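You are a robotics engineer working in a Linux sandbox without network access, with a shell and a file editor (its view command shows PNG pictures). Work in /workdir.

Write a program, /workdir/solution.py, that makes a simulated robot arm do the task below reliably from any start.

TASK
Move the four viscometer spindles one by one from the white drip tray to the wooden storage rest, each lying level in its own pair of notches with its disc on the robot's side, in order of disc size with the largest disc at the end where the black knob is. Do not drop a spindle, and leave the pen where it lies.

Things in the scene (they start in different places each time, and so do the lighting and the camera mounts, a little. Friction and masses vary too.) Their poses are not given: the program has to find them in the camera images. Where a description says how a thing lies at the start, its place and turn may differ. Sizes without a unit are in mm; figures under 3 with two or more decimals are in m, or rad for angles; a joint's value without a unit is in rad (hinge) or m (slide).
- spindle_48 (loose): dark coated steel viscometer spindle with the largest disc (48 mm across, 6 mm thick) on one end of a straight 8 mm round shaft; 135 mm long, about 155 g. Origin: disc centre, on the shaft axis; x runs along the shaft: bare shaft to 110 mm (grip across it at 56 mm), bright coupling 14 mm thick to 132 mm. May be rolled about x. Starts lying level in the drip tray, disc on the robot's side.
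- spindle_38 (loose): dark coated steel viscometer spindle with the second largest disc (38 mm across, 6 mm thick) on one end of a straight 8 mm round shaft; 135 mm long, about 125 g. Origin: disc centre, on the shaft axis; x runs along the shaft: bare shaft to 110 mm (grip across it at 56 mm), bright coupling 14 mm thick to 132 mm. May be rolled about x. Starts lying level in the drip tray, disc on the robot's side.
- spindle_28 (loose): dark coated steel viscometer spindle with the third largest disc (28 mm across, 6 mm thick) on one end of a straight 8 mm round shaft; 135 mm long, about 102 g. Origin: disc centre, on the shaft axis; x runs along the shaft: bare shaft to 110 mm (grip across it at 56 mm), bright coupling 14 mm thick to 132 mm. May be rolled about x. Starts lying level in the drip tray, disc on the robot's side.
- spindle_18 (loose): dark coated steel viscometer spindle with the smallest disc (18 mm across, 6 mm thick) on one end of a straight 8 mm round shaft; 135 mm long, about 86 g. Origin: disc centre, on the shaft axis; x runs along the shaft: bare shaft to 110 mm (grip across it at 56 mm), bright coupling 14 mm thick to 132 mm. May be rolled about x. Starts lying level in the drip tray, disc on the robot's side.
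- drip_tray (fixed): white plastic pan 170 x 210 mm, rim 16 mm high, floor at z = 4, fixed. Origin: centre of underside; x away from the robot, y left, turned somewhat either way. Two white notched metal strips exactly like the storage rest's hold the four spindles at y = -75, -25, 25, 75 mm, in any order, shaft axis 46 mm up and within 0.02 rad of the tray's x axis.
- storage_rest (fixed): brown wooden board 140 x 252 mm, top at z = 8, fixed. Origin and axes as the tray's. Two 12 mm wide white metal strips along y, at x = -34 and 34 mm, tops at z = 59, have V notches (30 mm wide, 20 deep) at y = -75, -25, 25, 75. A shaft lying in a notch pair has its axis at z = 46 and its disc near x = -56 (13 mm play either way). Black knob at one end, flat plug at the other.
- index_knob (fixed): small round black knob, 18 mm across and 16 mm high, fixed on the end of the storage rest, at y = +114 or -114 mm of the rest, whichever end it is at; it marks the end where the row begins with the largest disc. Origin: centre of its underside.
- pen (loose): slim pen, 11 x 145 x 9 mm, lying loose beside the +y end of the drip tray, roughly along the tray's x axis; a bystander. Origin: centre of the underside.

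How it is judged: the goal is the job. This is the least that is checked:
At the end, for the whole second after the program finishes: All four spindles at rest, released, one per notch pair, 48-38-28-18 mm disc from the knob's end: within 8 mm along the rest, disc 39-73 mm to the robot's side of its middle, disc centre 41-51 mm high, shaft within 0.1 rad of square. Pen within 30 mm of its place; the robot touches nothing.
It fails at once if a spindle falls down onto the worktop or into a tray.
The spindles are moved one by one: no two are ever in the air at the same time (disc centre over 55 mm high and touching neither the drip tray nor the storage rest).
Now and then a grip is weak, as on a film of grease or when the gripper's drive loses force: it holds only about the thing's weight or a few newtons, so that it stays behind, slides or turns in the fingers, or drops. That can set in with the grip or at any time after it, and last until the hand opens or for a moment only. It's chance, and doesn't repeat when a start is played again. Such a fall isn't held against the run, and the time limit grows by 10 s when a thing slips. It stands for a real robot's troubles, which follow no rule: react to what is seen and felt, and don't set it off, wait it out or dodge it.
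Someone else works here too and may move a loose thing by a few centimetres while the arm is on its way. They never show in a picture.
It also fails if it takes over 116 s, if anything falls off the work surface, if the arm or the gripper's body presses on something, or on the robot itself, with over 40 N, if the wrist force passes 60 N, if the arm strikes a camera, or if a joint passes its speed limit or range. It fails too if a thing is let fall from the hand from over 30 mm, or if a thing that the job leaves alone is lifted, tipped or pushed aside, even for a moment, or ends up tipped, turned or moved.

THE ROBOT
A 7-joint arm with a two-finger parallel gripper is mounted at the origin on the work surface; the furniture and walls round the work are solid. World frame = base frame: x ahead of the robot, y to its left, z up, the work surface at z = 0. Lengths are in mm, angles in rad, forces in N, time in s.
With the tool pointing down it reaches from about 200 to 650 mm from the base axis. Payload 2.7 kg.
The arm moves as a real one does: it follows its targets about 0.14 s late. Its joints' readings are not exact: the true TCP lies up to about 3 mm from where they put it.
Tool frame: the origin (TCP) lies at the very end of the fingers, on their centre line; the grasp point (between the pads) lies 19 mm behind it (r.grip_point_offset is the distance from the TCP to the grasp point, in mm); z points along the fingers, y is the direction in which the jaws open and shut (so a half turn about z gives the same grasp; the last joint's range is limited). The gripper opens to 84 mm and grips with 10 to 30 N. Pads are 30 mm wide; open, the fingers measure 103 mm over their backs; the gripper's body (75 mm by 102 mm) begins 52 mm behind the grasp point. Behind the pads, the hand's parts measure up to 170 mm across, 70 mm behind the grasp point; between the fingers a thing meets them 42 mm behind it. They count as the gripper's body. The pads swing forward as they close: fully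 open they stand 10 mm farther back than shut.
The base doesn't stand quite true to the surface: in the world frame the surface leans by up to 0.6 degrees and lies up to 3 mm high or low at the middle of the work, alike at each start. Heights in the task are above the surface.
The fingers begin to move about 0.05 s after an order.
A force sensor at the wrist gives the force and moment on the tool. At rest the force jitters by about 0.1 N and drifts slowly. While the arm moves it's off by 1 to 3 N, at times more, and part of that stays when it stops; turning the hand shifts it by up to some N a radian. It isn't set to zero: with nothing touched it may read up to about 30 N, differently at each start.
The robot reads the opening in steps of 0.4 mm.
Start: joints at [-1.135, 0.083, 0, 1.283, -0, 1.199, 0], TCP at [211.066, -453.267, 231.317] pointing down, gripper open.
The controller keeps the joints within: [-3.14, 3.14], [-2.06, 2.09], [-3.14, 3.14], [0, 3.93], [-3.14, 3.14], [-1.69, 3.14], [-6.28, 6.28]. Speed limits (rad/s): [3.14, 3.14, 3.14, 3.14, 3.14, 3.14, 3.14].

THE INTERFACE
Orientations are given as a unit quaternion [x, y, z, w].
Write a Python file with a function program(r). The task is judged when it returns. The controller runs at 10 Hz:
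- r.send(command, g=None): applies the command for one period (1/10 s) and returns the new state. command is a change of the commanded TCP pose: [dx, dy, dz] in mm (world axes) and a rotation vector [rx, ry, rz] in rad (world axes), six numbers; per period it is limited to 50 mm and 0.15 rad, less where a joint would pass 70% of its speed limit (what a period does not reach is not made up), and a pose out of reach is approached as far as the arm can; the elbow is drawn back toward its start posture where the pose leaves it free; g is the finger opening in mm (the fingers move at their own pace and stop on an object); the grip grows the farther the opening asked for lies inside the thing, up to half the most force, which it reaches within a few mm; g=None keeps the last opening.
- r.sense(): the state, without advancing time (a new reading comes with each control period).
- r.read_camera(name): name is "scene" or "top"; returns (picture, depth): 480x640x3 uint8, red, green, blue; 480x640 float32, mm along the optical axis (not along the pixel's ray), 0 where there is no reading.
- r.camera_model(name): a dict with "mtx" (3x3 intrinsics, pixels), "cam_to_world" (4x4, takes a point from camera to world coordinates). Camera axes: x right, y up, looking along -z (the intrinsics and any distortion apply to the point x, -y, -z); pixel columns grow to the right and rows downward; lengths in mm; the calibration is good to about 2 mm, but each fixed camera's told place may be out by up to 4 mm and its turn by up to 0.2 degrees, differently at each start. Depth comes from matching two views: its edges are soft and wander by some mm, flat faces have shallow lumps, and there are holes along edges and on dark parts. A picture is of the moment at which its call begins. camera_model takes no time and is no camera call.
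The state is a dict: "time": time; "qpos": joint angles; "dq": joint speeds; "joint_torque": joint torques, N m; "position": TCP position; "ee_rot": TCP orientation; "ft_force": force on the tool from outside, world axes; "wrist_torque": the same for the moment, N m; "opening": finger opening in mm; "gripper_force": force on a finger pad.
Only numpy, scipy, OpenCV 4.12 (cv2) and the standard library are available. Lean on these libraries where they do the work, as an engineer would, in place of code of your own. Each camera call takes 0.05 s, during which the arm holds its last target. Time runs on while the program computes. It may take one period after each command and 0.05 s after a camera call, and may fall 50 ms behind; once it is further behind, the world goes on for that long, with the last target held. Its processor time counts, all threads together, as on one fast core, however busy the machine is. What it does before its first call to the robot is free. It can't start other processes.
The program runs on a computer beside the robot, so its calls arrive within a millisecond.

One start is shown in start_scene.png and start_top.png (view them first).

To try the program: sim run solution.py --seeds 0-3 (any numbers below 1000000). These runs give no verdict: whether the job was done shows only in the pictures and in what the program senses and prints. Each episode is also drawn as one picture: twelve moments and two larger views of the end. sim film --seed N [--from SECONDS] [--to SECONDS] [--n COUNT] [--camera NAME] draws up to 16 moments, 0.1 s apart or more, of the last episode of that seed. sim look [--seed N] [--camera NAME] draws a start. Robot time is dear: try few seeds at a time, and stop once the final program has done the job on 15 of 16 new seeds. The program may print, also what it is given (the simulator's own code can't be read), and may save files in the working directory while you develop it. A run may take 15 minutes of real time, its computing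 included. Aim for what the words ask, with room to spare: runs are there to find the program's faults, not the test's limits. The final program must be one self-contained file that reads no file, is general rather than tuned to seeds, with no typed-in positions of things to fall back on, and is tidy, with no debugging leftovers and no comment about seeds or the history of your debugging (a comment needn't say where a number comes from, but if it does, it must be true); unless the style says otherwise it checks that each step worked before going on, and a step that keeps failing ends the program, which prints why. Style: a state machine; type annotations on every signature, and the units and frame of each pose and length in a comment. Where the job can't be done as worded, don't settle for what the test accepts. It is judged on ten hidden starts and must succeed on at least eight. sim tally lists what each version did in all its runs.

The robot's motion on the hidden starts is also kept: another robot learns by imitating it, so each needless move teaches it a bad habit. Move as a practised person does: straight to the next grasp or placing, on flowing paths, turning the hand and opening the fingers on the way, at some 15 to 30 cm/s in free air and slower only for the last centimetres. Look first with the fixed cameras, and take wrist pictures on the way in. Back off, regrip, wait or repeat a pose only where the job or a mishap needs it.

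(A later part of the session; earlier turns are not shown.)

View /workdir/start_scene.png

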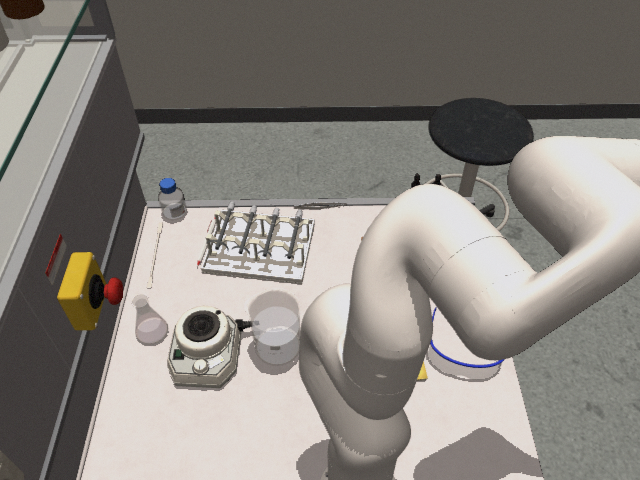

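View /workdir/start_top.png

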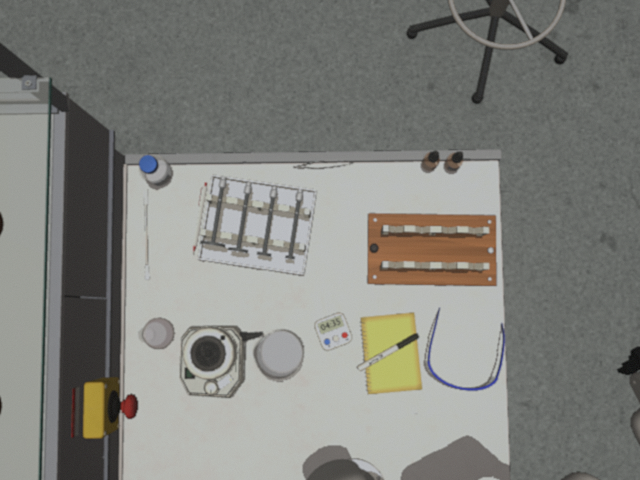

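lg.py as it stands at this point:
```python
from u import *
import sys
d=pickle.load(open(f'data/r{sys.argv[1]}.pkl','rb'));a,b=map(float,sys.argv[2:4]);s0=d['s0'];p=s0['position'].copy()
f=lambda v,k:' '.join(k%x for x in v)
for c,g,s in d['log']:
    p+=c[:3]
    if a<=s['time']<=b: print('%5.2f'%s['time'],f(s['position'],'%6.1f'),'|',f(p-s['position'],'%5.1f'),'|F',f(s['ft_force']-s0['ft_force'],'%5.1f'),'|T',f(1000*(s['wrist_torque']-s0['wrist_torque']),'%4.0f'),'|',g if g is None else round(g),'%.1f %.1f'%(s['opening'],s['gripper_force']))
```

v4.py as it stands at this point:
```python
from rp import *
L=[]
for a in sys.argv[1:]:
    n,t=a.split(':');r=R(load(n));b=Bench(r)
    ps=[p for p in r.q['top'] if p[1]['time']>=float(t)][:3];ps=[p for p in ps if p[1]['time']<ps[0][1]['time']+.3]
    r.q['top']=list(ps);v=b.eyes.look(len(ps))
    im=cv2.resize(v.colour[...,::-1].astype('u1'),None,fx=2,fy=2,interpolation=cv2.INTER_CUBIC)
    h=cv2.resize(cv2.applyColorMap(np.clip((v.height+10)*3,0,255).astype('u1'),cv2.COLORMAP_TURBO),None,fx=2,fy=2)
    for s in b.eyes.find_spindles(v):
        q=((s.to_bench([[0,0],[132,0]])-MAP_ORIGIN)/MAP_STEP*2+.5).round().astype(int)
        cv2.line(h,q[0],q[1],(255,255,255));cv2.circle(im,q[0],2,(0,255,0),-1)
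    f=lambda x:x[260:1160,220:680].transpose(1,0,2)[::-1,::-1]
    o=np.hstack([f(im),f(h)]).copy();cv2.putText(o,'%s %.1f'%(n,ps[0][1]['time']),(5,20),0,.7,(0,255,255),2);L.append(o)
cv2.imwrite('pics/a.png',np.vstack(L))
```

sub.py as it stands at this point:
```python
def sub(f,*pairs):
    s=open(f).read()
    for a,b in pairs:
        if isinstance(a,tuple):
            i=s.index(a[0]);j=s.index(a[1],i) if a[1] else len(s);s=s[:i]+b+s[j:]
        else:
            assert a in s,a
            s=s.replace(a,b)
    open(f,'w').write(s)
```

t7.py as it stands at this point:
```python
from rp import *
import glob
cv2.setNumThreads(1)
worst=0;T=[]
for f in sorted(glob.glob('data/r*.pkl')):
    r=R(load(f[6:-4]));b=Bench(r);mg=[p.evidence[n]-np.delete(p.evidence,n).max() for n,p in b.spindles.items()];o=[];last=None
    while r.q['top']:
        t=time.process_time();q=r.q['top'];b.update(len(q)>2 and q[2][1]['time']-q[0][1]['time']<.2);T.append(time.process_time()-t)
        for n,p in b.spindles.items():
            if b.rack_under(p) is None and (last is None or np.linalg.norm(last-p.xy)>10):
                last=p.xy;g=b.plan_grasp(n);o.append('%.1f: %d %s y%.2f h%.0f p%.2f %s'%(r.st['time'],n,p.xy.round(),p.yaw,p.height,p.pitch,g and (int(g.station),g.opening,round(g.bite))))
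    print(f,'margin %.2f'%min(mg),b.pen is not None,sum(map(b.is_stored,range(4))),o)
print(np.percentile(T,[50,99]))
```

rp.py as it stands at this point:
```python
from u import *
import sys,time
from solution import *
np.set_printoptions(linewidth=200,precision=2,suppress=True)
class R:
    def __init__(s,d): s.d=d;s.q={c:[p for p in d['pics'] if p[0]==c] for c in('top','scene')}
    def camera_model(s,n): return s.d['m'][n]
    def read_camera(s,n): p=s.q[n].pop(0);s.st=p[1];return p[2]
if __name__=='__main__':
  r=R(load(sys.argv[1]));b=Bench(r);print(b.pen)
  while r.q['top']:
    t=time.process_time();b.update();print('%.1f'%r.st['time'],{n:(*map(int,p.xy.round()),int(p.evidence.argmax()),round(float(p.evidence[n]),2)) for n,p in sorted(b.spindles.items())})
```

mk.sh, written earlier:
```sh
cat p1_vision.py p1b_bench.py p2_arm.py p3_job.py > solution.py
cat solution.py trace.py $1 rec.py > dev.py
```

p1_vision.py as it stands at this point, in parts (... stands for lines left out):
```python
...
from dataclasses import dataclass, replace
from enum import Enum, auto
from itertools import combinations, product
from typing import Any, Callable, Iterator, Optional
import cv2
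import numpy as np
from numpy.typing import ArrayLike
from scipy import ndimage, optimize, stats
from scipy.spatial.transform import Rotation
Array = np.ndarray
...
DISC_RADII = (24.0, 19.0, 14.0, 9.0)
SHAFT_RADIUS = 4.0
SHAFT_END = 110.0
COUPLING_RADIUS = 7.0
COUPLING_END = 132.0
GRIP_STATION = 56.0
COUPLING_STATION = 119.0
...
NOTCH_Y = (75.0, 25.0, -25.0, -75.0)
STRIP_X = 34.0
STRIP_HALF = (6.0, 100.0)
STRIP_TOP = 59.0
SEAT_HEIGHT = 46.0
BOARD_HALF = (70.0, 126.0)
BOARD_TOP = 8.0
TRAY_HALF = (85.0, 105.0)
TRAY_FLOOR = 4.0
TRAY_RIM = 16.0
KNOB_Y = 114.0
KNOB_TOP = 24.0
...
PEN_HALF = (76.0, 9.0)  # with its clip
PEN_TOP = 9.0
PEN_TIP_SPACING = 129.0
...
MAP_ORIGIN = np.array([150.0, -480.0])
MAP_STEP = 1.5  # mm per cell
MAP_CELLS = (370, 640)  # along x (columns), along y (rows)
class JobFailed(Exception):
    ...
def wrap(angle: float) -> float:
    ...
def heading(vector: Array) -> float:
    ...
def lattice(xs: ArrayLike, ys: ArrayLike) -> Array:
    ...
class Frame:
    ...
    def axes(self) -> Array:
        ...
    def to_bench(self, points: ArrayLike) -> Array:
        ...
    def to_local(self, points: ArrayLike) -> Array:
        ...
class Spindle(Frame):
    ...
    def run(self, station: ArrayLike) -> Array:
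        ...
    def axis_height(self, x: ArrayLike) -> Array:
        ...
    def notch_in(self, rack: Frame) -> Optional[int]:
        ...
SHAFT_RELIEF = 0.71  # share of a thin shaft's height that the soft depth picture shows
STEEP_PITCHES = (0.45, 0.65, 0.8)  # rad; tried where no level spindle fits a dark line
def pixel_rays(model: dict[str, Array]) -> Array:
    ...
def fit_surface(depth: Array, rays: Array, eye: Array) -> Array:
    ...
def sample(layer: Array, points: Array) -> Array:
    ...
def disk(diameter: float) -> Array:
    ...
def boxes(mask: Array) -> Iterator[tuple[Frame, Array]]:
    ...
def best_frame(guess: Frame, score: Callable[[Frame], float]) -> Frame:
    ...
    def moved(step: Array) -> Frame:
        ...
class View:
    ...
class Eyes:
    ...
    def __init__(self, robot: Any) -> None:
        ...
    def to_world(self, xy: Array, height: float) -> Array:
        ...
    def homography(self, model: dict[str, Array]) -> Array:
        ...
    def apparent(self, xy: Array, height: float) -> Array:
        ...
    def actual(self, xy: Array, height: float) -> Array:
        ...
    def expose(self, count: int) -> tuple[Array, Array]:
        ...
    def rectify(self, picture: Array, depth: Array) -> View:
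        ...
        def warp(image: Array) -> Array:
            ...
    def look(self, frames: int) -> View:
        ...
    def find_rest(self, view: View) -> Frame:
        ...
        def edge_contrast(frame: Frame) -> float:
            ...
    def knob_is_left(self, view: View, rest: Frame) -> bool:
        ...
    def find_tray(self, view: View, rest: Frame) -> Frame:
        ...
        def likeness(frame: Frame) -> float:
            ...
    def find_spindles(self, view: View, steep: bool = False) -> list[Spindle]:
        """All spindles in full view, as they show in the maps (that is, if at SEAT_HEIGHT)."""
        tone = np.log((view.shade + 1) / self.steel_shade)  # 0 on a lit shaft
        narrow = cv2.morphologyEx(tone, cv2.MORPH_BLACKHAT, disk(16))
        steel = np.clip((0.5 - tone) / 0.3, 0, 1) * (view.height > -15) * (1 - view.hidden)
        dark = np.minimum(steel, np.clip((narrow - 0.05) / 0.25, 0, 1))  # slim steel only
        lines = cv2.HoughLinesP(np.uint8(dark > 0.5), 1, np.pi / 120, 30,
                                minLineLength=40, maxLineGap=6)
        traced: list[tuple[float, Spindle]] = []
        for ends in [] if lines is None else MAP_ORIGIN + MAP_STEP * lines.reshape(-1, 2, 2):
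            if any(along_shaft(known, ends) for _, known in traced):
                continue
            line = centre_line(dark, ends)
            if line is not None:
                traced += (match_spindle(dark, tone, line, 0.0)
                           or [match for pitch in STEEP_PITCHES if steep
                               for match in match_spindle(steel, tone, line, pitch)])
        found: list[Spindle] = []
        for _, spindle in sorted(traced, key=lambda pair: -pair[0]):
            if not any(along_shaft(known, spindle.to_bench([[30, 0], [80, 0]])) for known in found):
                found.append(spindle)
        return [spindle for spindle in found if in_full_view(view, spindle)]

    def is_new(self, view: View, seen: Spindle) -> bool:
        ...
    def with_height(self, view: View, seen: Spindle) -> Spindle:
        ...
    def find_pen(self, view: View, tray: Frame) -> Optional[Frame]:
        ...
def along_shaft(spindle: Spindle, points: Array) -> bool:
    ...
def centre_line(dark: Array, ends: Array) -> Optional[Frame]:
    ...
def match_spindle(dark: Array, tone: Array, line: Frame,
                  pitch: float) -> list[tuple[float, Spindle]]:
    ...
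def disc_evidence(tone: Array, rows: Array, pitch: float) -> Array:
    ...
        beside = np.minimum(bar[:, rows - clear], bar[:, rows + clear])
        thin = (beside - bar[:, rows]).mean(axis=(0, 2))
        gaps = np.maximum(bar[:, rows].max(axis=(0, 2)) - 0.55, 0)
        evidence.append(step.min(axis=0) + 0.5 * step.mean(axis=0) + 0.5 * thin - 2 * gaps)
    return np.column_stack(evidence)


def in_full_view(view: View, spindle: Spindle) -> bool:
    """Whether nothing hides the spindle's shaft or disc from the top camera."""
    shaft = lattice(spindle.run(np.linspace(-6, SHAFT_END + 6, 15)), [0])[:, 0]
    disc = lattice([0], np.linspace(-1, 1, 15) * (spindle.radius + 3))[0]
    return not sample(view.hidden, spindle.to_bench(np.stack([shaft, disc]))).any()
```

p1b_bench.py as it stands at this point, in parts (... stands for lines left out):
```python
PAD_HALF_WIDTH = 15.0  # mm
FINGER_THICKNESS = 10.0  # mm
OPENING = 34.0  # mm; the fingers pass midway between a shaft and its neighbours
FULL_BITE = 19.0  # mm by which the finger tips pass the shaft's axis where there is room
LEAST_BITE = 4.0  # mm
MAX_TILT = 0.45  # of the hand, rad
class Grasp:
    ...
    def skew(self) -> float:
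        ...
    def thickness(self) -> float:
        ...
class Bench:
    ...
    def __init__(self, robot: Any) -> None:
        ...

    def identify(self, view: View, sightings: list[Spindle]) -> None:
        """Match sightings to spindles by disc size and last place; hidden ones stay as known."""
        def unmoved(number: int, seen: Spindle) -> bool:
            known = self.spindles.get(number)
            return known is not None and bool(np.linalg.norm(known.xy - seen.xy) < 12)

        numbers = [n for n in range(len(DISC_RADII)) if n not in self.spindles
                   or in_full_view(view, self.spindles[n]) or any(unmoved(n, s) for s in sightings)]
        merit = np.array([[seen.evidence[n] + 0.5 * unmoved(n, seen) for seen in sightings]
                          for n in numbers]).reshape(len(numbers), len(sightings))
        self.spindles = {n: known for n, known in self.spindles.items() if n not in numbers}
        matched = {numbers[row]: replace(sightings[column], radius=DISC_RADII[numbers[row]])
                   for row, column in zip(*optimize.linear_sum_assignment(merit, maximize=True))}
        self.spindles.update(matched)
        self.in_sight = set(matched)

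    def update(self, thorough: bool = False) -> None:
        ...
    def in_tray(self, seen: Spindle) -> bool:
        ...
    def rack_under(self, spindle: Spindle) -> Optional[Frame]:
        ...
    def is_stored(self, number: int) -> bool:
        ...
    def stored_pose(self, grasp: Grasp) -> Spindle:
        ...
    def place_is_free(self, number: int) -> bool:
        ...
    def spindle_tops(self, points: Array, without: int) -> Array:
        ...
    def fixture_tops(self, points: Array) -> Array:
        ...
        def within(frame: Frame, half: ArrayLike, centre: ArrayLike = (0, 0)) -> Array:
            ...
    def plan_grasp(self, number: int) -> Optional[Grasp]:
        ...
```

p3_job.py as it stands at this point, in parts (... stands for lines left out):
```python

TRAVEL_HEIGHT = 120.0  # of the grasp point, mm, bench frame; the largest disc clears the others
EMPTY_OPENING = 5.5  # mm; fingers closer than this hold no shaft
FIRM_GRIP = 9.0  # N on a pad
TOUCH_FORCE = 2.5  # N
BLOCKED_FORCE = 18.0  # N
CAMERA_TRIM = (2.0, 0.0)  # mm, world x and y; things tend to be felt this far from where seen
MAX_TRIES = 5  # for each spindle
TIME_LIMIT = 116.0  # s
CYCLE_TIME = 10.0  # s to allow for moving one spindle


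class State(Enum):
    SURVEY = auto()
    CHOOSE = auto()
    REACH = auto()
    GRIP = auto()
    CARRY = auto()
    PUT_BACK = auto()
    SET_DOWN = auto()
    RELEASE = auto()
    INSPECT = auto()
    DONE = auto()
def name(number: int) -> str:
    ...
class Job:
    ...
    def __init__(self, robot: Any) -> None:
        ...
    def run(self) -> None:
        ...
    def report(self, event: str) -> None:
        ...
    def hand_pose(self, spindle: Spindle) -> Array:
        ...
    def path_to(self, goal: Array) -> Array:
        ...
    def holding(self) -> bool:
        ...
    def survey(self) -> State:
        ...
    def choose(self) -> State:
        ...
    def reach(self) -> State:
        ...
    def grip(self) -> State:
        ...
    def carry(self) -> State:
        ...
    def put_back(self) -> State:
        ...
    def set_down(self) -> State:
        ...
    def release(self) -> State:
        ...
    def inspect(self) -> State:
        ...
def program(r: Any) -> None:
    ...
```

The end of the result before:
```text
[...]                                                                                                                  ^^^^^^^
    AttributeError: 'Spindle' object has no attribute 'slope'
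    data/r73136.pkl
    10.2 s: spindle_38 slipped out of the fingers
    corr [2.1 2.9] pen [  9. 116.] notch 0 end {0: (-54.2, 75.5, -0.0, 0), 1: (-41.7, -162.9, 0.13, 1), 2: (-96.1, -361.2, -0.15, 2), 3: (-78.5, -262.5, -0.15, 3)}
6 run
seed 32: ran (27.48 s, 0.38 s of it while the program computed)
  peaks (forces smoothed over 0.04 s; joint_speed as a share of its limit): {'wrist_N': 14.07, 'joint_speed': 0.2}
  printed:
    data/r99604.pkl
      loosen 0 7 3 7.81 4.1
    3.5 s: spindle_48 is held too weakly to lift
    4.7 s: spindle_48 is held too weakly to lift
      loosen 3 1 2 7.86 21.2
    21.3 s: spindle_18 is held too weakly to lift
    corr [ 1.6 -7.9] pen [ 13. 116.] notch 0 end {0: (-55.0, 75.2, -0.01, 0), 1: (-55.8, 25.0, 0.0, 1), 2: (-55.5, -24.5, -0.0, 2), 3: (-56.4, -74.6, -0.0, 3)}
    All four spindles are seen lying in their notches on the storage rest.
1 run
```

```bash
cd /workdir; sed -i 's/p\.slope/p.pitch/; s/slope %/pitch %/' trc.py; python3 lg.py 99604 3.0 5.6; python3 v4.py 10917:22 95650:20.3 82224:16.5 73136:10.3
```

View /workdir/pics/a.png

```text
 3.00  482.6  -32.4   30.3 |   0.8  -0.2  -3.4 |F   0.1  -0.2  -0.2 |T   66 -142 -103 | 34 34.0 0.0
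 3.10  482.9  -32.5   27.5 |   0.5  -0.1  -0.6 |F  -0.0   0.2  -0.2 |T   72 -145 -107 | 0 28.2 0.0
 3.20  483.5  -35.5   27.4 |  -0.1   2.9  -0.6 |F  -1.4 -13.1   3.4 |T -1938  -31  -79 | 0 13.5 6.3
 3.30  483.9  -36.8   27.7 |  -0.6   1.4  -0.9 |F  -0.9  -7.5   3.3 |T -1140   10  -79 | 0 7.0 18.7
 3.40  483.9  -37.1   27.7 |  -0.7   0.4  -0.8 |F   0.2  -2.8   1.7 |T -401 -162  -83 | 0 7.0 18.4
 3.50  483.3  -37.4   27.7 |  -0.1   0.6   3.5 |F  -0.3  -1.9  -0.7 |T -176 -147  -65 | None 7.7 4.5
 3.60  483.1  -37.4   29.3 |   0.1   0.1  -1.6 |F   0.2  -0.8  -0.8 |T  -87 -118  -74 | None 6.6 21.0
 3.70  483.4  -37.9   28.5 |  -0.3  -1.0  -1.6 |F  -0.2  -1.5   0.6 |T -193 -118  -62 | None 6.6 21.2
 3.80  483.1  -38.8   27.3 |  -0.0  -0.1  -0.4 |F   0.0  -0.1   0.3 |T   57 -140 -114 | 34 12.8 0.0
 3.90  483.0  -38.9   26.9 |   0.1   0.0  -0.0 |F   0.2   0.0   0.2 |T   74 -159 -103 | 34 27.8 0.0
 4.00  483.0  -38.9   26.9 |   0.0   0.0   0.0 |F  -0.0   0.1   0.1 |T   72 -148 -117 | 34 34.0 0.0
 4.15  483.1  -38.9   26.9 |   0.0   0.0   0.0 |F   0.2   0.1   0.1 |T   80 -153 -105 | 0 28.2 0.0
 4.25  483.1  -38.9   26.9 |   0.0  -0.0   0.0 |F   0.1   0.1   0.2 |T   57 -141  -94 | 0 13.2 0.0
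 4.35  483.2  -40.2   27.1 |  -0.1   1.4  -0.2 |F   0.5  -3.8   0.5 |T -510 -245 -108 | 0 7.0 18.8
 4.45  483.2  -40.3   27.1 |  -0.2   0.1  -0.2 |F   0.2  -2.4   0.4 |T -257 -172 -113 | 0 7.0 18.7
 4.55  482.8  -40.4   27.4 |   0.2   0.2   3.8 |F  -0.1  -0.5  -1.5 |T  -39 -170  -90 | None 7.3 12.3
 4.65  482.4  -40.5   30.9 |   0.6   0.3  12.7 |F  -0.3  -0.2  -1.1 |T    6 -145 -101 | None 7.7 3.6
 4.75  483.2  -40.5   37.7 |  -0.8   0.0  -6.8 |F   0.5   0.1   1.3 |T   -5 -112  -87 | None 7.7 3.8
 4.85  483.5  -40.7   34.5 |  -0.8   0.0  -5.6 |F   1.0  -0.8   0.2 |T   56 -152 -147 | None 7.7 4.6
 4.95  482.8  -40.7   30.3 |   0.1  -0.1  -3.3 |F   0.3  -0.2  -0.2 |T  107 -146 -147 | None 7.7 5.2
 5.05  482.8  -40.7   27.9 |   0.2  -0.1  -0.9 |F   0.3  -0.1  -0.5 |T   71 -148 -108 | 34 13.5 0.0
 5.15  482.8  -40.8   27.0 |   0.2  -0.0  -0.1 |F  -0.0  -0.0   0.0 |T   70 -150 -104 | 34 28.5 0.0
 5.25  482.9  -40.8   26.9 |   0.1  -0.0   0.0 |F   0.1   0.0   0.2 |T   75 -165  -92 | 34 34.0 0.0
 5.40  483.0  -40.8   26.9 |   0.0   0.0   0.0 |F   0.0  -0.1   0.0 |T   81 -145 -112 | 0 28.2 0.0
 5.50  483.0  -40.8   26.9 |   0.0  -0.0   0.0 |F  -0.0  -0.0   0.0 |T   71 -147 -110 | 0 13.2 0.0
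 5.60  483.0  -40.8   27.0 |  -0.0  -0.0  -0.0 |F  -0.2   0.1   0.5 |T  119 -109 -198 | 0 7.0 16.3
```

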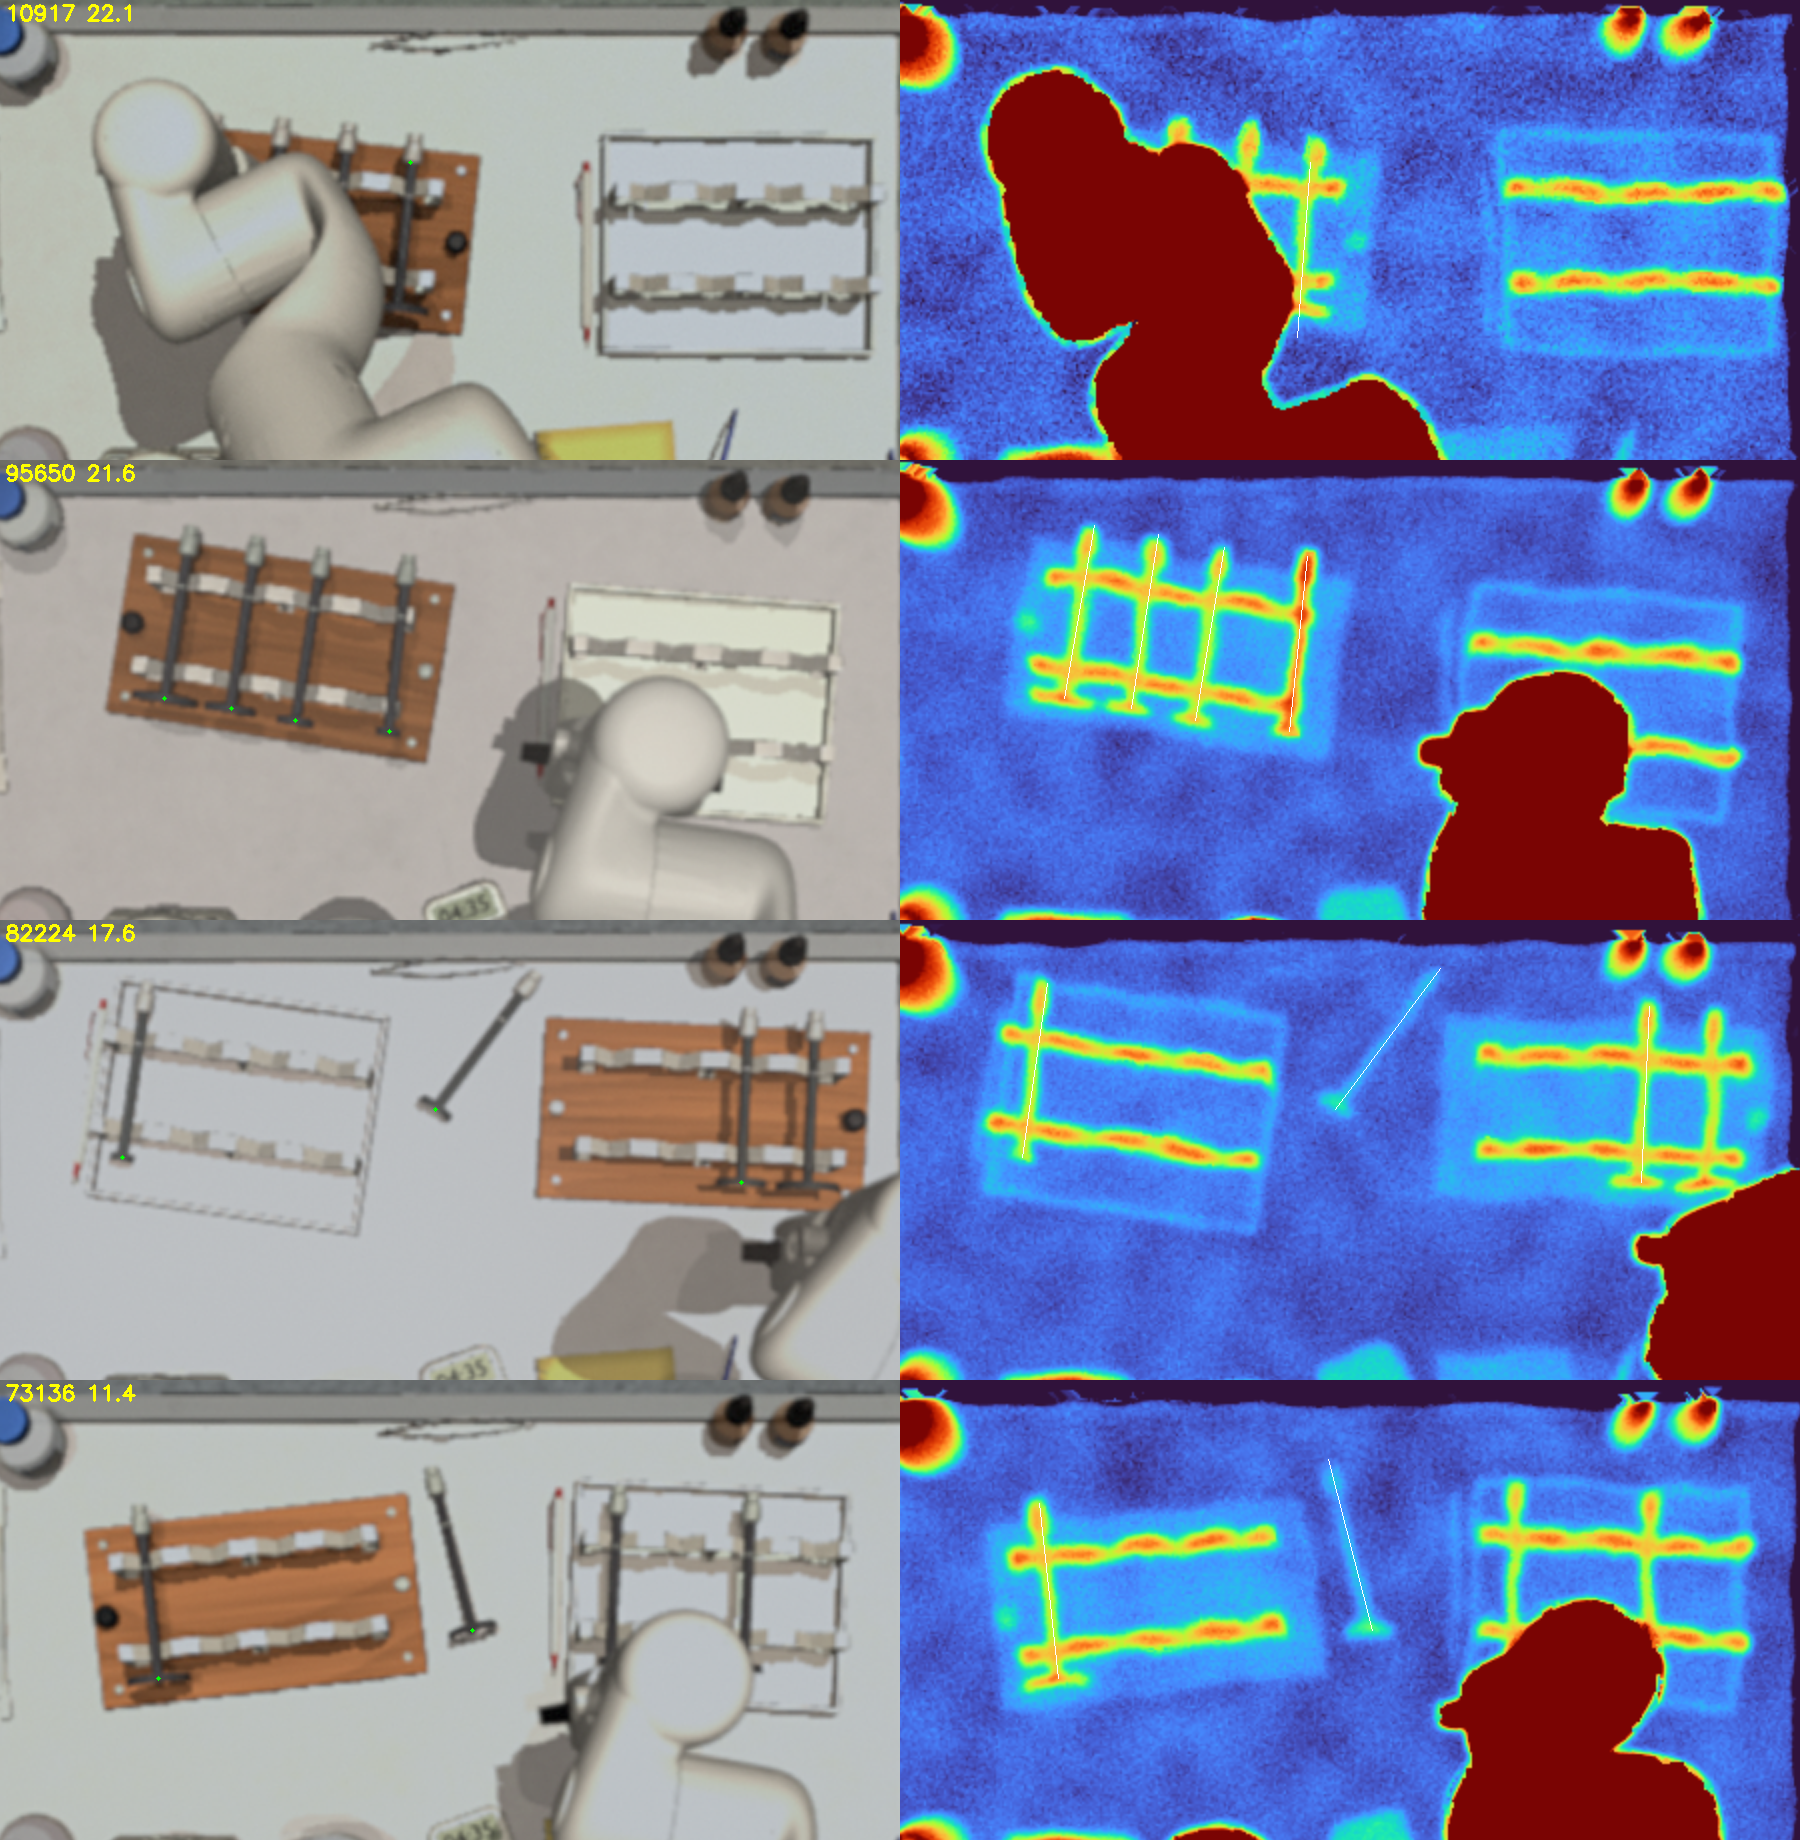

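```bash
cd /workdir; python3 - <<'E'
from sub import sub
sub('p1_vision.py',
(("def in_full_view",None),'''def in_full_view(view: View, spindle: Spindle, margin: float) -> bool:
    """Whether the top camera sees the spindle, whichever way round, with `margin` mm to spare."""
    along = np.linspace(-margin, spindle.run(SHAFT_END) + margin, 15)  # mm, spindle frame
    across = np.linspace(-1, 1, 9) * (DISC_RADII[0] + margin)
    return not sample(view.hidden, spindle.to_bench(lattice(along, across))).any()
'''),("in_full_view(view, spindle)]","in_full_view(view, spindle, 1)]"))
sub('p1b_bench.py',(("        numbers = [n for","        merit"),'''        numbers = [n for n in range(len(DISC_RADII))
                   if n not in self.spindles or in_full_view(view, self.spindles[n], 8)
                   or any(unmoved(n, seen) for seen in sightings)]
'''))
sub('p3_job.py',("< 215:","< LAST_LOOK:"),("MAX_TRIES =","LAST_LOOK = 240.0  # mm; from nearer than this the arm begins to hide what it reaches for\nMAX_TRIES ="))
E
sh mk.sh h_weak.py; cp dev.py dev_weak.py; sh mk.sh h_drop.py; cp dev.py dev_drop.py; OPENBLAS_NUM_THREADS=1 python3 t7.py | grep -v '4 \[\]$'; (sim run dev_drop.py --seeds 11-13;sim run dev_drop.py --seeds 15-16; sim run dev_weak.py --seeds 32-32) | grep -v drawn
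```

```text
data/r26553.pkl margin 0.90 True 0 ['8.9: 0 [525.  26.] y-2.55 h24 p-0.04 None']
data/r30195.pkl margin 0.61 True 3 ['21.6: 3 [412. -11.] y-0.12 h16 p0.02 (68, 34.0, 7)']
data/r54748.pkl margin 0.91 True 4 ['13.9: 1 [ 426. -120.] y0.37 h64 p-0.21 (44, 34.0, 19)']
data/r73136.pkl margin 0.86 True 1 []
data/r74366.pkl margin 0.94 True 3 []
data/r82224.pkl margin 0.87 True 2 ['17.8: 2 [522.  63.] y-0.64 h14 p-0.05 (56, 34.0, 9)']
data/r84471.pkl margin 0.69 True 3 ['6.8: 0 [460.  16.] y0.20 h28 p-0.16 (70, 34.0, 4)']
data/r95650.pkl margin 0.38 True 3 []
data/r99604.pkl margin 0.81 True 3 []
[0.03 0.11]
seed 11: ran (33.02 s, 0.47 s of it while the program computed)
  peaks (forces smoothed over 0.04 s; joint_speed as a share of its limit): {'wrist_N': 30.39, 'joint_speed': 0.22}
  printed:
    data/r30195.pkl
    7.2 s: spindle_38 is no longer where it was
    22.9 s: spindle_18 slipped out of the fingers
      plan 3 [412. -10.] yaw -0.12 h 15.5 pitch 0.01 [-0.91 -0.12  0.24  1.22] (68.0, 34.0, 6.7)
    corr [2.5 3. ] pen [ 10. 115.] notch 3 end {0: (-55.7, -74.6, 0.0, 0), 1: (-56.4, -24.5, 0.0, 1), 2: (-56.2, 25.4, -0.0, 2), 3: (-62.8, 75.3, 0.0, 3)}
    All four spindles are seen lying in their notches on the storage rest.
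seed 12: ran (25.56 s, 0.26 s of it while the program computed)
  peaks (forces smoothed over 0.04 s; joint_speed as a share of its limit): {'wrist_N': 9.59, 'joint_speed': 0.2}
  printed:
    data/r26553.pkl
    3.1 s: spindle_48 is held too weakly to lift
    corr [ 1.7 -3.2] pen [ -4. 116.] notch 0 end {0: (-55.3, 74.9, -0.0, 0), 1: (-54.0, 25.0, 0.0, 1), 2: (-54.1, -24.9, 0.0, 2), 3: (-54.8, -74.5, 0.0, 3)}
    All four spindles are seen lying in their notches on the storage rest.
seed 13: ran (29.44 s, 0.39 s of it while the program computed)
  peaks (forces smoothed over 0.04 s; joint_speed as a share of its limit): {'wrist_N': 8.33, 'joint_speed': 0.22}
  printed:
    data/r95650.pkl
    20.2 s: spindle_18 slipped out of the fingers
      plan 3 [455.  97.] yaw -0.11 h 67.6 pitch -0.01 [-1.   -0.96 -0.6   1.27] (54.0, 34.0, 19.0)
    corr [ 1.9 -1.5] pen [  4. 115.] notch 0 end {0: (-54.6, 74.8, -0.0, 0), 1: (-54.4, 24.4, 0.01, 1), 2: (-56.2, -24.6, -0.0, 2), 3: (-54.0, -74.5, -0.0, 3)}
    All four spindles are seen lying in their notches on the storage rest.
3 run
seed 15: ran (32.62 s, 0.38 s of it while the program computed)
  peaks (forces smoothed over 0.04 s; joint_speed as a share of its limit): {'wrist_N': 16.29, 'joint_speed': 0.35}
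  printed:
    data/r82224.pkl
    16.4 s: spindle_28 slipped out of the fingers
      plan 2 [520.  59.] yaw -0.61 h 14.0 pitch -0.05 [-0.47 -0.31  1.07  0.28] (56.0, 34.0, 8.7)
    corr [ 1.8 -1.2] pen [ -4. 115.] notch 3 end {0: (-55.4, -75.2, 0.0, 0), 1: (-54.2, -25.3, 0.0, 1), 2: (-55.7, 24.7, 0.01, 2), 3: (-56.3, 74.7, 0.0, 3)}
    All four spindles are seen lying in their notches on the storage rest.
seed 16: ran (29.69 s, 0.34 s of it while the program computed)
  peaks (forces smoothed over 0.04 s; joint_speed as a share of its limit): {'wrist_N': 16.96, 'joint_speed': 0.27}
  printed:
    data/r73136.pkl
    10.2 s: spindle_38 slipped out of the fingers
      plan 1 [475.  35.] yaw 0.24 h 19.0 pitch -0.09 [-0.99  1.03  0.34  0.16] (56.0, 17.0, 10.5)
    corr [2.1 2.9] pen [  9. 116.] notch 0 end {0: (-54.0, 75.4, -0.0, 0), 1: (-55.2, 25.4, 0.0, 1), 2: (-56.8, -24.5, 0.0, 2), 3: (-57.3, -74.3, 0.0, 3)}
    All four spindles are seen lying in their notches on the storage rest.
2 run
seed 32: ran (60.75 s, 0.6 s of it while the program computed)
  peaks (forces smoothed over 0.04 s; joint_speed as a share of its limit): {'wrist_N': 36.76, 'joint_speed': 0.4}
  printed:
    data/r99604.pkl
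      loosen 0 7 3 7.81 4.0
    7.0 s: spindle_48 landed 32 mm early
      plan 0 [430. 312.] yaw 0.26 h 31.3 pitch 0.34 [1.27 0.52 0.42 0.42] (119.0, 40.0, 19.0)
      plan 0 [428. 323.] yaw 0.01 h 40.0 pitch 0.22 [1.23 0.65 0.43 0.44] (119.0, 40.0, 19.0)
      loosen 3 1 2 7.86 35.8
    35.9 s: spindle_18 is held too weakly to lift
      plan 0 [428. 324.] yaw 0.00 h 33.8 pitch 0.32 [1.23 0.68 0.47 0.36] (119.0, 40.0, 19.0)
      plan 0 [428. 324.] yaw 0.01 h 33.1 pitch 0.29 [1.21 0.59 0.48 0.3 ] (119.0, 40.0, 19.0)
    corr [ 1.6 -7.8] pen [ 13. 116.] notch 0 end {0: (-18.3, 76.8, -0.04, 0), 1: (-56.3, 24.8, 0.0, 1), 2: (-55.2, -24.6, -0.0, 2), 3: (-57.1, -74.6, 0.0, 3)}
    Stopped: spindle_48 is not stored after 5 tries.
1 run
```

```bash
cd /workdir; python3 rp.py 30195 | head -7; python3 rp.py 74366|tail -3; python3 lg.py 30195 25.5 31.5 | awk -F'|' '{split($3,a," "); if (a[4]>3||a[3]>4||a[3]<-4) print}'; echo; python3 lg.py 99604 14.4 20; python3 v4.py 30195:7 74366:22 99604:20.5
```

View /workdir/pics/a.png

```text
Frame(xy=array([495.34, 295.55]), yaw=-0.1385014819159045)
2.0 {0: (403, 118, 0, 1.22), 1: (416, 217, 1, 1.2), 2: (426, 266, 2, 0.96), 3: (408, 167, 3, 1.04)}
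6.0 {1: (416, 217, 1, 1.2), 2: (426, 266, 2, 0.98), 3: (409, 167, 3, 1.06)}
7.2 {1: (416, 217, 1, 1.2), 2: (426, 266, 2, 0.96), 3: (409, 168, 3, 1.01)}
8.8 {1: (416, 217, 1, 1.2), 2: (426, 266, 2, 0.92), 3: (408, 167, 3, 1.06)}
8.8 {1: (415, 217, 1, 1.2), 2: (426, 266, 2, 0.98), 3: (408, 167, 3, 1.02)}
8.8 {1: (416, 217, 1, 1.2), 2: (426, 266, 2, 0.99), 3: (408, 167, 3, 1.01)}
21.2 {0: (408, 235, 0, 1.34), 1: (403, 185, 1, 1.34), 2: (397, 136, 2, 1.36), 3: (421, -72, 3, 0.97)}
21.2 {0: (408, 235, 0, 1.34), 1: (403, 185, 1, 1.35), 2: (398, 136, 2, 1.36), 3: (421, -72, 3, 0.97)}
21.3 {0: (408, 235, 0, 1.34), 1: (403, 185, 1, 1.35), 2: (398, 136, 2, 1.37), 3: (421, -72, 3, 0.97)}
26.83  482.0  -15.4    7.6 |  -0.1   0.1  -2.6 |F -15.5   1.1  27.6 |T -443 2747 -220 | 34 34.0 13.7
26.93  481.9  -15.4    7.8 |   0.0  -0.0   1.3 |F  -7.9   1.1  11.2 |T -153 1408  -73 | None 34.0 5.6
27.13  482.5  -10.7    9.4 |  -0.6  -4.6   0.4 |F   7.5  22.1  -8.0 |T 3940 -1132  214 | 0 13.9 11.7
27.23  482.8   -8.2    9.4 |  -0.3  -2.6   0.4 |F   7.1  14.4  -8.3 |T 2488 -1062  172 | 0 8.8 17.9
27.33  482.8   -7.5    9.4 |  -0.0  -0.7   0.4 |F   4.5   5.2  -6.1 |T  823 -732  105 | 0 8.8 17.9
29.03  483.8  -46.2   40.9 |  -0.2   0.7  -1.9 |F  -1.2  -1.6   3.1 |T -359  103   38 | None 6.2 20.8

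14.45  545.9  334.6   67.4 |  -0.0  -0.0  -5.0 |F   0.0  -0.1   0.2 |T  103   40 -140 | 40 39.9 0.0
14.55  545.9  334.5   63.5 |  -0.0   0.0  -5.0 |F   0.6  -0.2   0.4 |T   87   36 -136 | 40 39.9 0.0
14.65  545.9  334.5   59.6 |  -0.0   0.0  -5.0 |F   0.1  -0.3   0.2 |T   91   32 -148 | 40 39.9 0.0
14.75  545.8  334.5   55.8 |   0.0   0.0  -4.1 |F   0.2   0.1  -0.2 |T   85   17 -132 | 40 39.9 0.0
14.85  545.8  334.5   52.6 |   0.1   0.1  -2.8 |F   0.2  -0.1   0.1 |T   82   50 -148 | 40 39.9 0.0
14.95  545.7  334.5   50.4 |   0.1   0.1  -0.7 |F   0.6  -0.1  -0.3 |T   84   41 -134 | 40 39.9 0.0
15.05  545.7  334.5   49.7 |   0.1   0.1   0.0 |F   0.2  -0.3   0.1 |T   82   40 -146 | 40 39.9 0.0
15.15  545.8  334.5   49.7 |   0.0   0.1   0.1 |F   0.6  -0.1   0.3 |T   64  -20 -136 | 0 34.0 0.1
15.25  546.0  334.4   49.8 |  -0.1   0.1  -0.0 |F   0.3  -0.1   0.6 |T   57  -21 -153 | 0 19.0 0.1
15.35  546.0  334.7   49.9 |  -0.1  -0.1  -0.2 |F   0.4   0.6   0.5 |T  176   -5 -155 | 0 12.8 16.7
15.45  545.9  334.8   49.9 |  -0.1  -0.1  -0.2 |F   0.3   0.3   0.3 |T  155  -12 -152 | 0 12.8 16.6
15.55  545.8  334.7   50.3 |   0.0  -0.1   3.8 |F   0.6   0.9  -0.4 |T  195  -34 -158 | None 12.8 16.6
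15.65  545.4  334.4   53.7 |   0.5   0.2  13.3 |F   0.7   0.0  -2.0 |T  108   69 -143 | None 12.8 16.3
15.75  544.9  333.9   63.5 |   0.2   0.4  24.7 |F   0.8   0.3  -1.4 |T   92   58 -139 | None 12.8 15.4
15.85  544.2  333.4   80.8 |  -2.5  -0.9  25.9 |F  -2.6  -0.1  -0.6 |T  106   65 -127 | None 12.8 14.9
15.95  541.8  332.2   99.0 |  -6.4  -2.8  17.5 |F  -0.3  -0.4  -1.0 |T  153   16 -140 | None 12.8 14.9
16.05  536.9  329.6  111.4 | -10.7  -4.6   6.5 |F  -0.8  -0.4  -1.0 |T  112  -71 -129 | None 12.8 14.8
16.15  529.7  326.1  115.6 | -10.9  -4.5  -5.3 |F   0.7  -0.2  -0.7 |T  108 -131 -121 | None 12.8 14.7
16.25  522.6  323.1  111.3 |  -8.5  -3.6 -17.2 |F   1.5  -0.7  -0.4 |T  101 -186 -115 | None 12.8 14.7
16.35  517.6  321.0   97.9 |  -5.3  -2.3 -28.2 |F   4.9   0.3   4.2 |T  256 -721 -116 | None 12.8 15.1
16.45  523.5  321.5   85.9 | -11.1  -2.8 -35.4 |F  21.8   0.4  25.5 |T  320 -3792 -137 | None 12.8 18.1
16.55  527.0  319.8   75.3 |  -4.3   1.4  10.7 |F  27.5   1.2  12.8 |T  352 -4384 -160 | None 12.8 17.7
16.65  525.4  318.8   81.0 |  -2.6   1.1   2.5 |F   2.1  -0.3   0.4 |T  128 -483 -145 | None 12.8 15.9
16.75  524.0  319.8   83.6 |  -1.2  -0.9  -2.7 |F   1.2  -0.1   0.0 |T  101 -487 -105 | None 12.8 15.9
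16.85  524.4  319.5   82.6 |  -1.6   0.0  -4.2 |F   3.8   0.8   1.8 |T  144 -807 -138 | None 12.8 16.2
16.95  525.1  319.5   81.1 |  -2.3  -0.1  -5.2 |F   5.2   0.7   3.3 |T  142 -1038 -119 | None 12.8 16.4
17.05  525.9  319.6   79.6 |  -3.1  -0.3  -6.1 |F   6.8  -0.0   5.3 |T  154 -1231 -119 | None 12.8 16.6
17.15  526.8  319.6   77.9 |  -4.0  -0.2  -7.0 |F   8.4   0.5   6.8 |T  169 -1454 -117 | None 12.8 16.7
17.25  527.6  319.6   76.3 |  -4.8  -0.3  -7.8 |F   9.4   0.8   7.9 |T  175 -1681 -116 | None 12.8 16.9
17.35  528.5  319.6   74.6 |  -5.7  -0.3  -8.7 |F  11.5   0.3   8.2 |T  195 -1885 -102 | None 12.8 17.0
17.45  529.3  319.5   72.8 |  -6.5  -0.3  -9.4 |F  12.9   0.7   9.7 |T  186 -2108 -101 | None 12.8 17.1
17.55  530.1  319.5   71.0 |  -7.2  -0.4 -10.1 |F  14.4   0.8   9.8 |T  222 -2372 -105 | None 12.8 17.2
17.65  530.8  319.3   69.1 |  -8.0  -0.4 -10.6 |F  15.8   0.5  10.5 |T  262 -2610 -110 | None 12.8 17.2
17.75  531.5  319.1   67.1 |  -8.7  -0.3 -11.2 |F  17.7   0.5  10.6 |T  297 -2855 -113 | None 12.8 17.2
17.85  532.2  318.9   65.0 |  -9.3  -0.3 -11.6 |F  18.9   1.2  10.4 |T  324 -3148 -128 | None 12.8 17.3
17.95  532.8  318.6   62.9 | -10.0  -0.3 -12.0 |F  20.7   1.5  10.0 |T  349 -3354 -142 | None 12.8 17.3
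18.05  533.4  318.3   60.8 | -10.5  -0.3 -12.3 |F  21.6   1.2  10.1 |T  371 -3568 -147 | None 12.8 17.2
18.15  533.9  317.9   58.5 | -11.0  -0.2 -12.6 |F  22.7   2.0  10.0 |T  436 -3729 -138 | None 12.8 17.3
18.25  534.4  317.8   56.4 | -11.4  -0.6 -13.0 |F  24.0   3.8  10.5 |T  670 -3875 -144 | None 12.8 17.4
18.35  534.7  318.0   54.3 | -11.7  -0.9 -13.4 |F  25.1   3.7   9.6 |T  855 -4096 -148 | None 12.8 17.4
18.45  535.0  318.1   52.1 | -12.0  -1.0 -13.7 |F  26.3   5.1  10.0 |T  957 -4178 -157 | None 12.8 17.5
18.55  535.2  318.3   49.8 | -12.3  -1.1 -13.9 |F  26.4   4.8   8.8 |T 1009 -4258 -173 | None 12.8 17.6
18.65  535.4  318.5   47.5 | -12.5  -1.2 -14.0 |F  28.3   6.4   8.8 |T 1146 -4446 -193 | None 12.8 17.8
18.75  535.6  318.7   45.0 | -12.7  -1.2 -14.1 |F  27.9   5.6   9.1 |T 1165 -4414 -209 | None 12.8 18.0
18.85  535.7  318.9   42.6 | -12.8  -1.2 -14.1 |F  29.1   6.8   8.5 |T 1242 -4622 -232 | None 12.8 18.3
18.95  535.9  318.8   40.2 | -13.0  -0.9 -14.3 |F  27.8   3.8   9.3 |T  792 -4454 -267 | None 12.8 18.9
19.05  536.0  318.3   37.7 | -13.1  -0.5 -13.0 |F  26.9   4.1   8.7 |T  767 -4343 -266 | None 12.8 19.3
19.15  536.0  318.1   35.9 | -13.1  -0.6 -12.4 |F  28.0   3.7   8.3 |T  794 -4469 -271 | None 12.8 19.5
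19.25  536.0  317.9   34.5 | -13.1  -0.7 -12.2 |F  28.7   5.0   8.3 |T  895 -4569 -284 | None 12.8 19.7
19.35  536.0  317.8   33.2 | -13.1  -0.8 -12.1 |F  29.1   5.4   7.5 |T  969 -4638 -289 | None 12.8 19.7
19.45  536.0  317.7   31.9 | -13.0  -0.8 -12.0 |F  28.7   5.8   7.5 |T 1030 -4586 -283 | None 12.8 19.8
19.55  535.9  317.7   30.7 | -13.0  -0.9 -12.0 |F  29.0   5.8   7.0 |T 1068 -4591 -274 | None 12.8 19.8
19.65  535.8  317.8   29.4 | -12.8  -1.0 -11.8 |F  28.9   6.0   6.2 |T 1180 -4621 -267 | None 12.8 19.7
19.75  535.5  317.9   27.9 | -12.6  -1.1 -11.6 |F  28.9   6.4   5.1 |T 1204 -4618 -269 | None 12.8 19.6
19.85  535.3  318.0   26.5 | -12.4  -1.1 -11.4 |F  27.6   6.8   3.7 |T 1255 -4542 -250 | None 12.8 19.4
19.95  531.8  317.0   23.7 |   2.8   0.7   2.8 |F  -1.1  -0.1   0.8 |T   67  -99 -113 | 34 18.7 0.0
Traceback (most recent call last):
  File "/workdir/v4.py", line 6, in <module>
    r.q['top']=list(ps);v=b.eyes.look(len(ps))
                          ~~~~~~~~~~~^^^^^^^^^
  File "/workdir/solution.py", line 260, in look
    return self.rectify(*self.expose(frames))
                         ~~~~~~~~~~~^^^^^^^^
  File "/workdir/solution.py", line 239, in expose
    pictures, depths = zip(*(self.robot.read_camera("top") for _ in range(count)))
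    ^^^^^^^^^^^^^^^^
ValueError: not enough values to unpack (expected 2, got 0)
```

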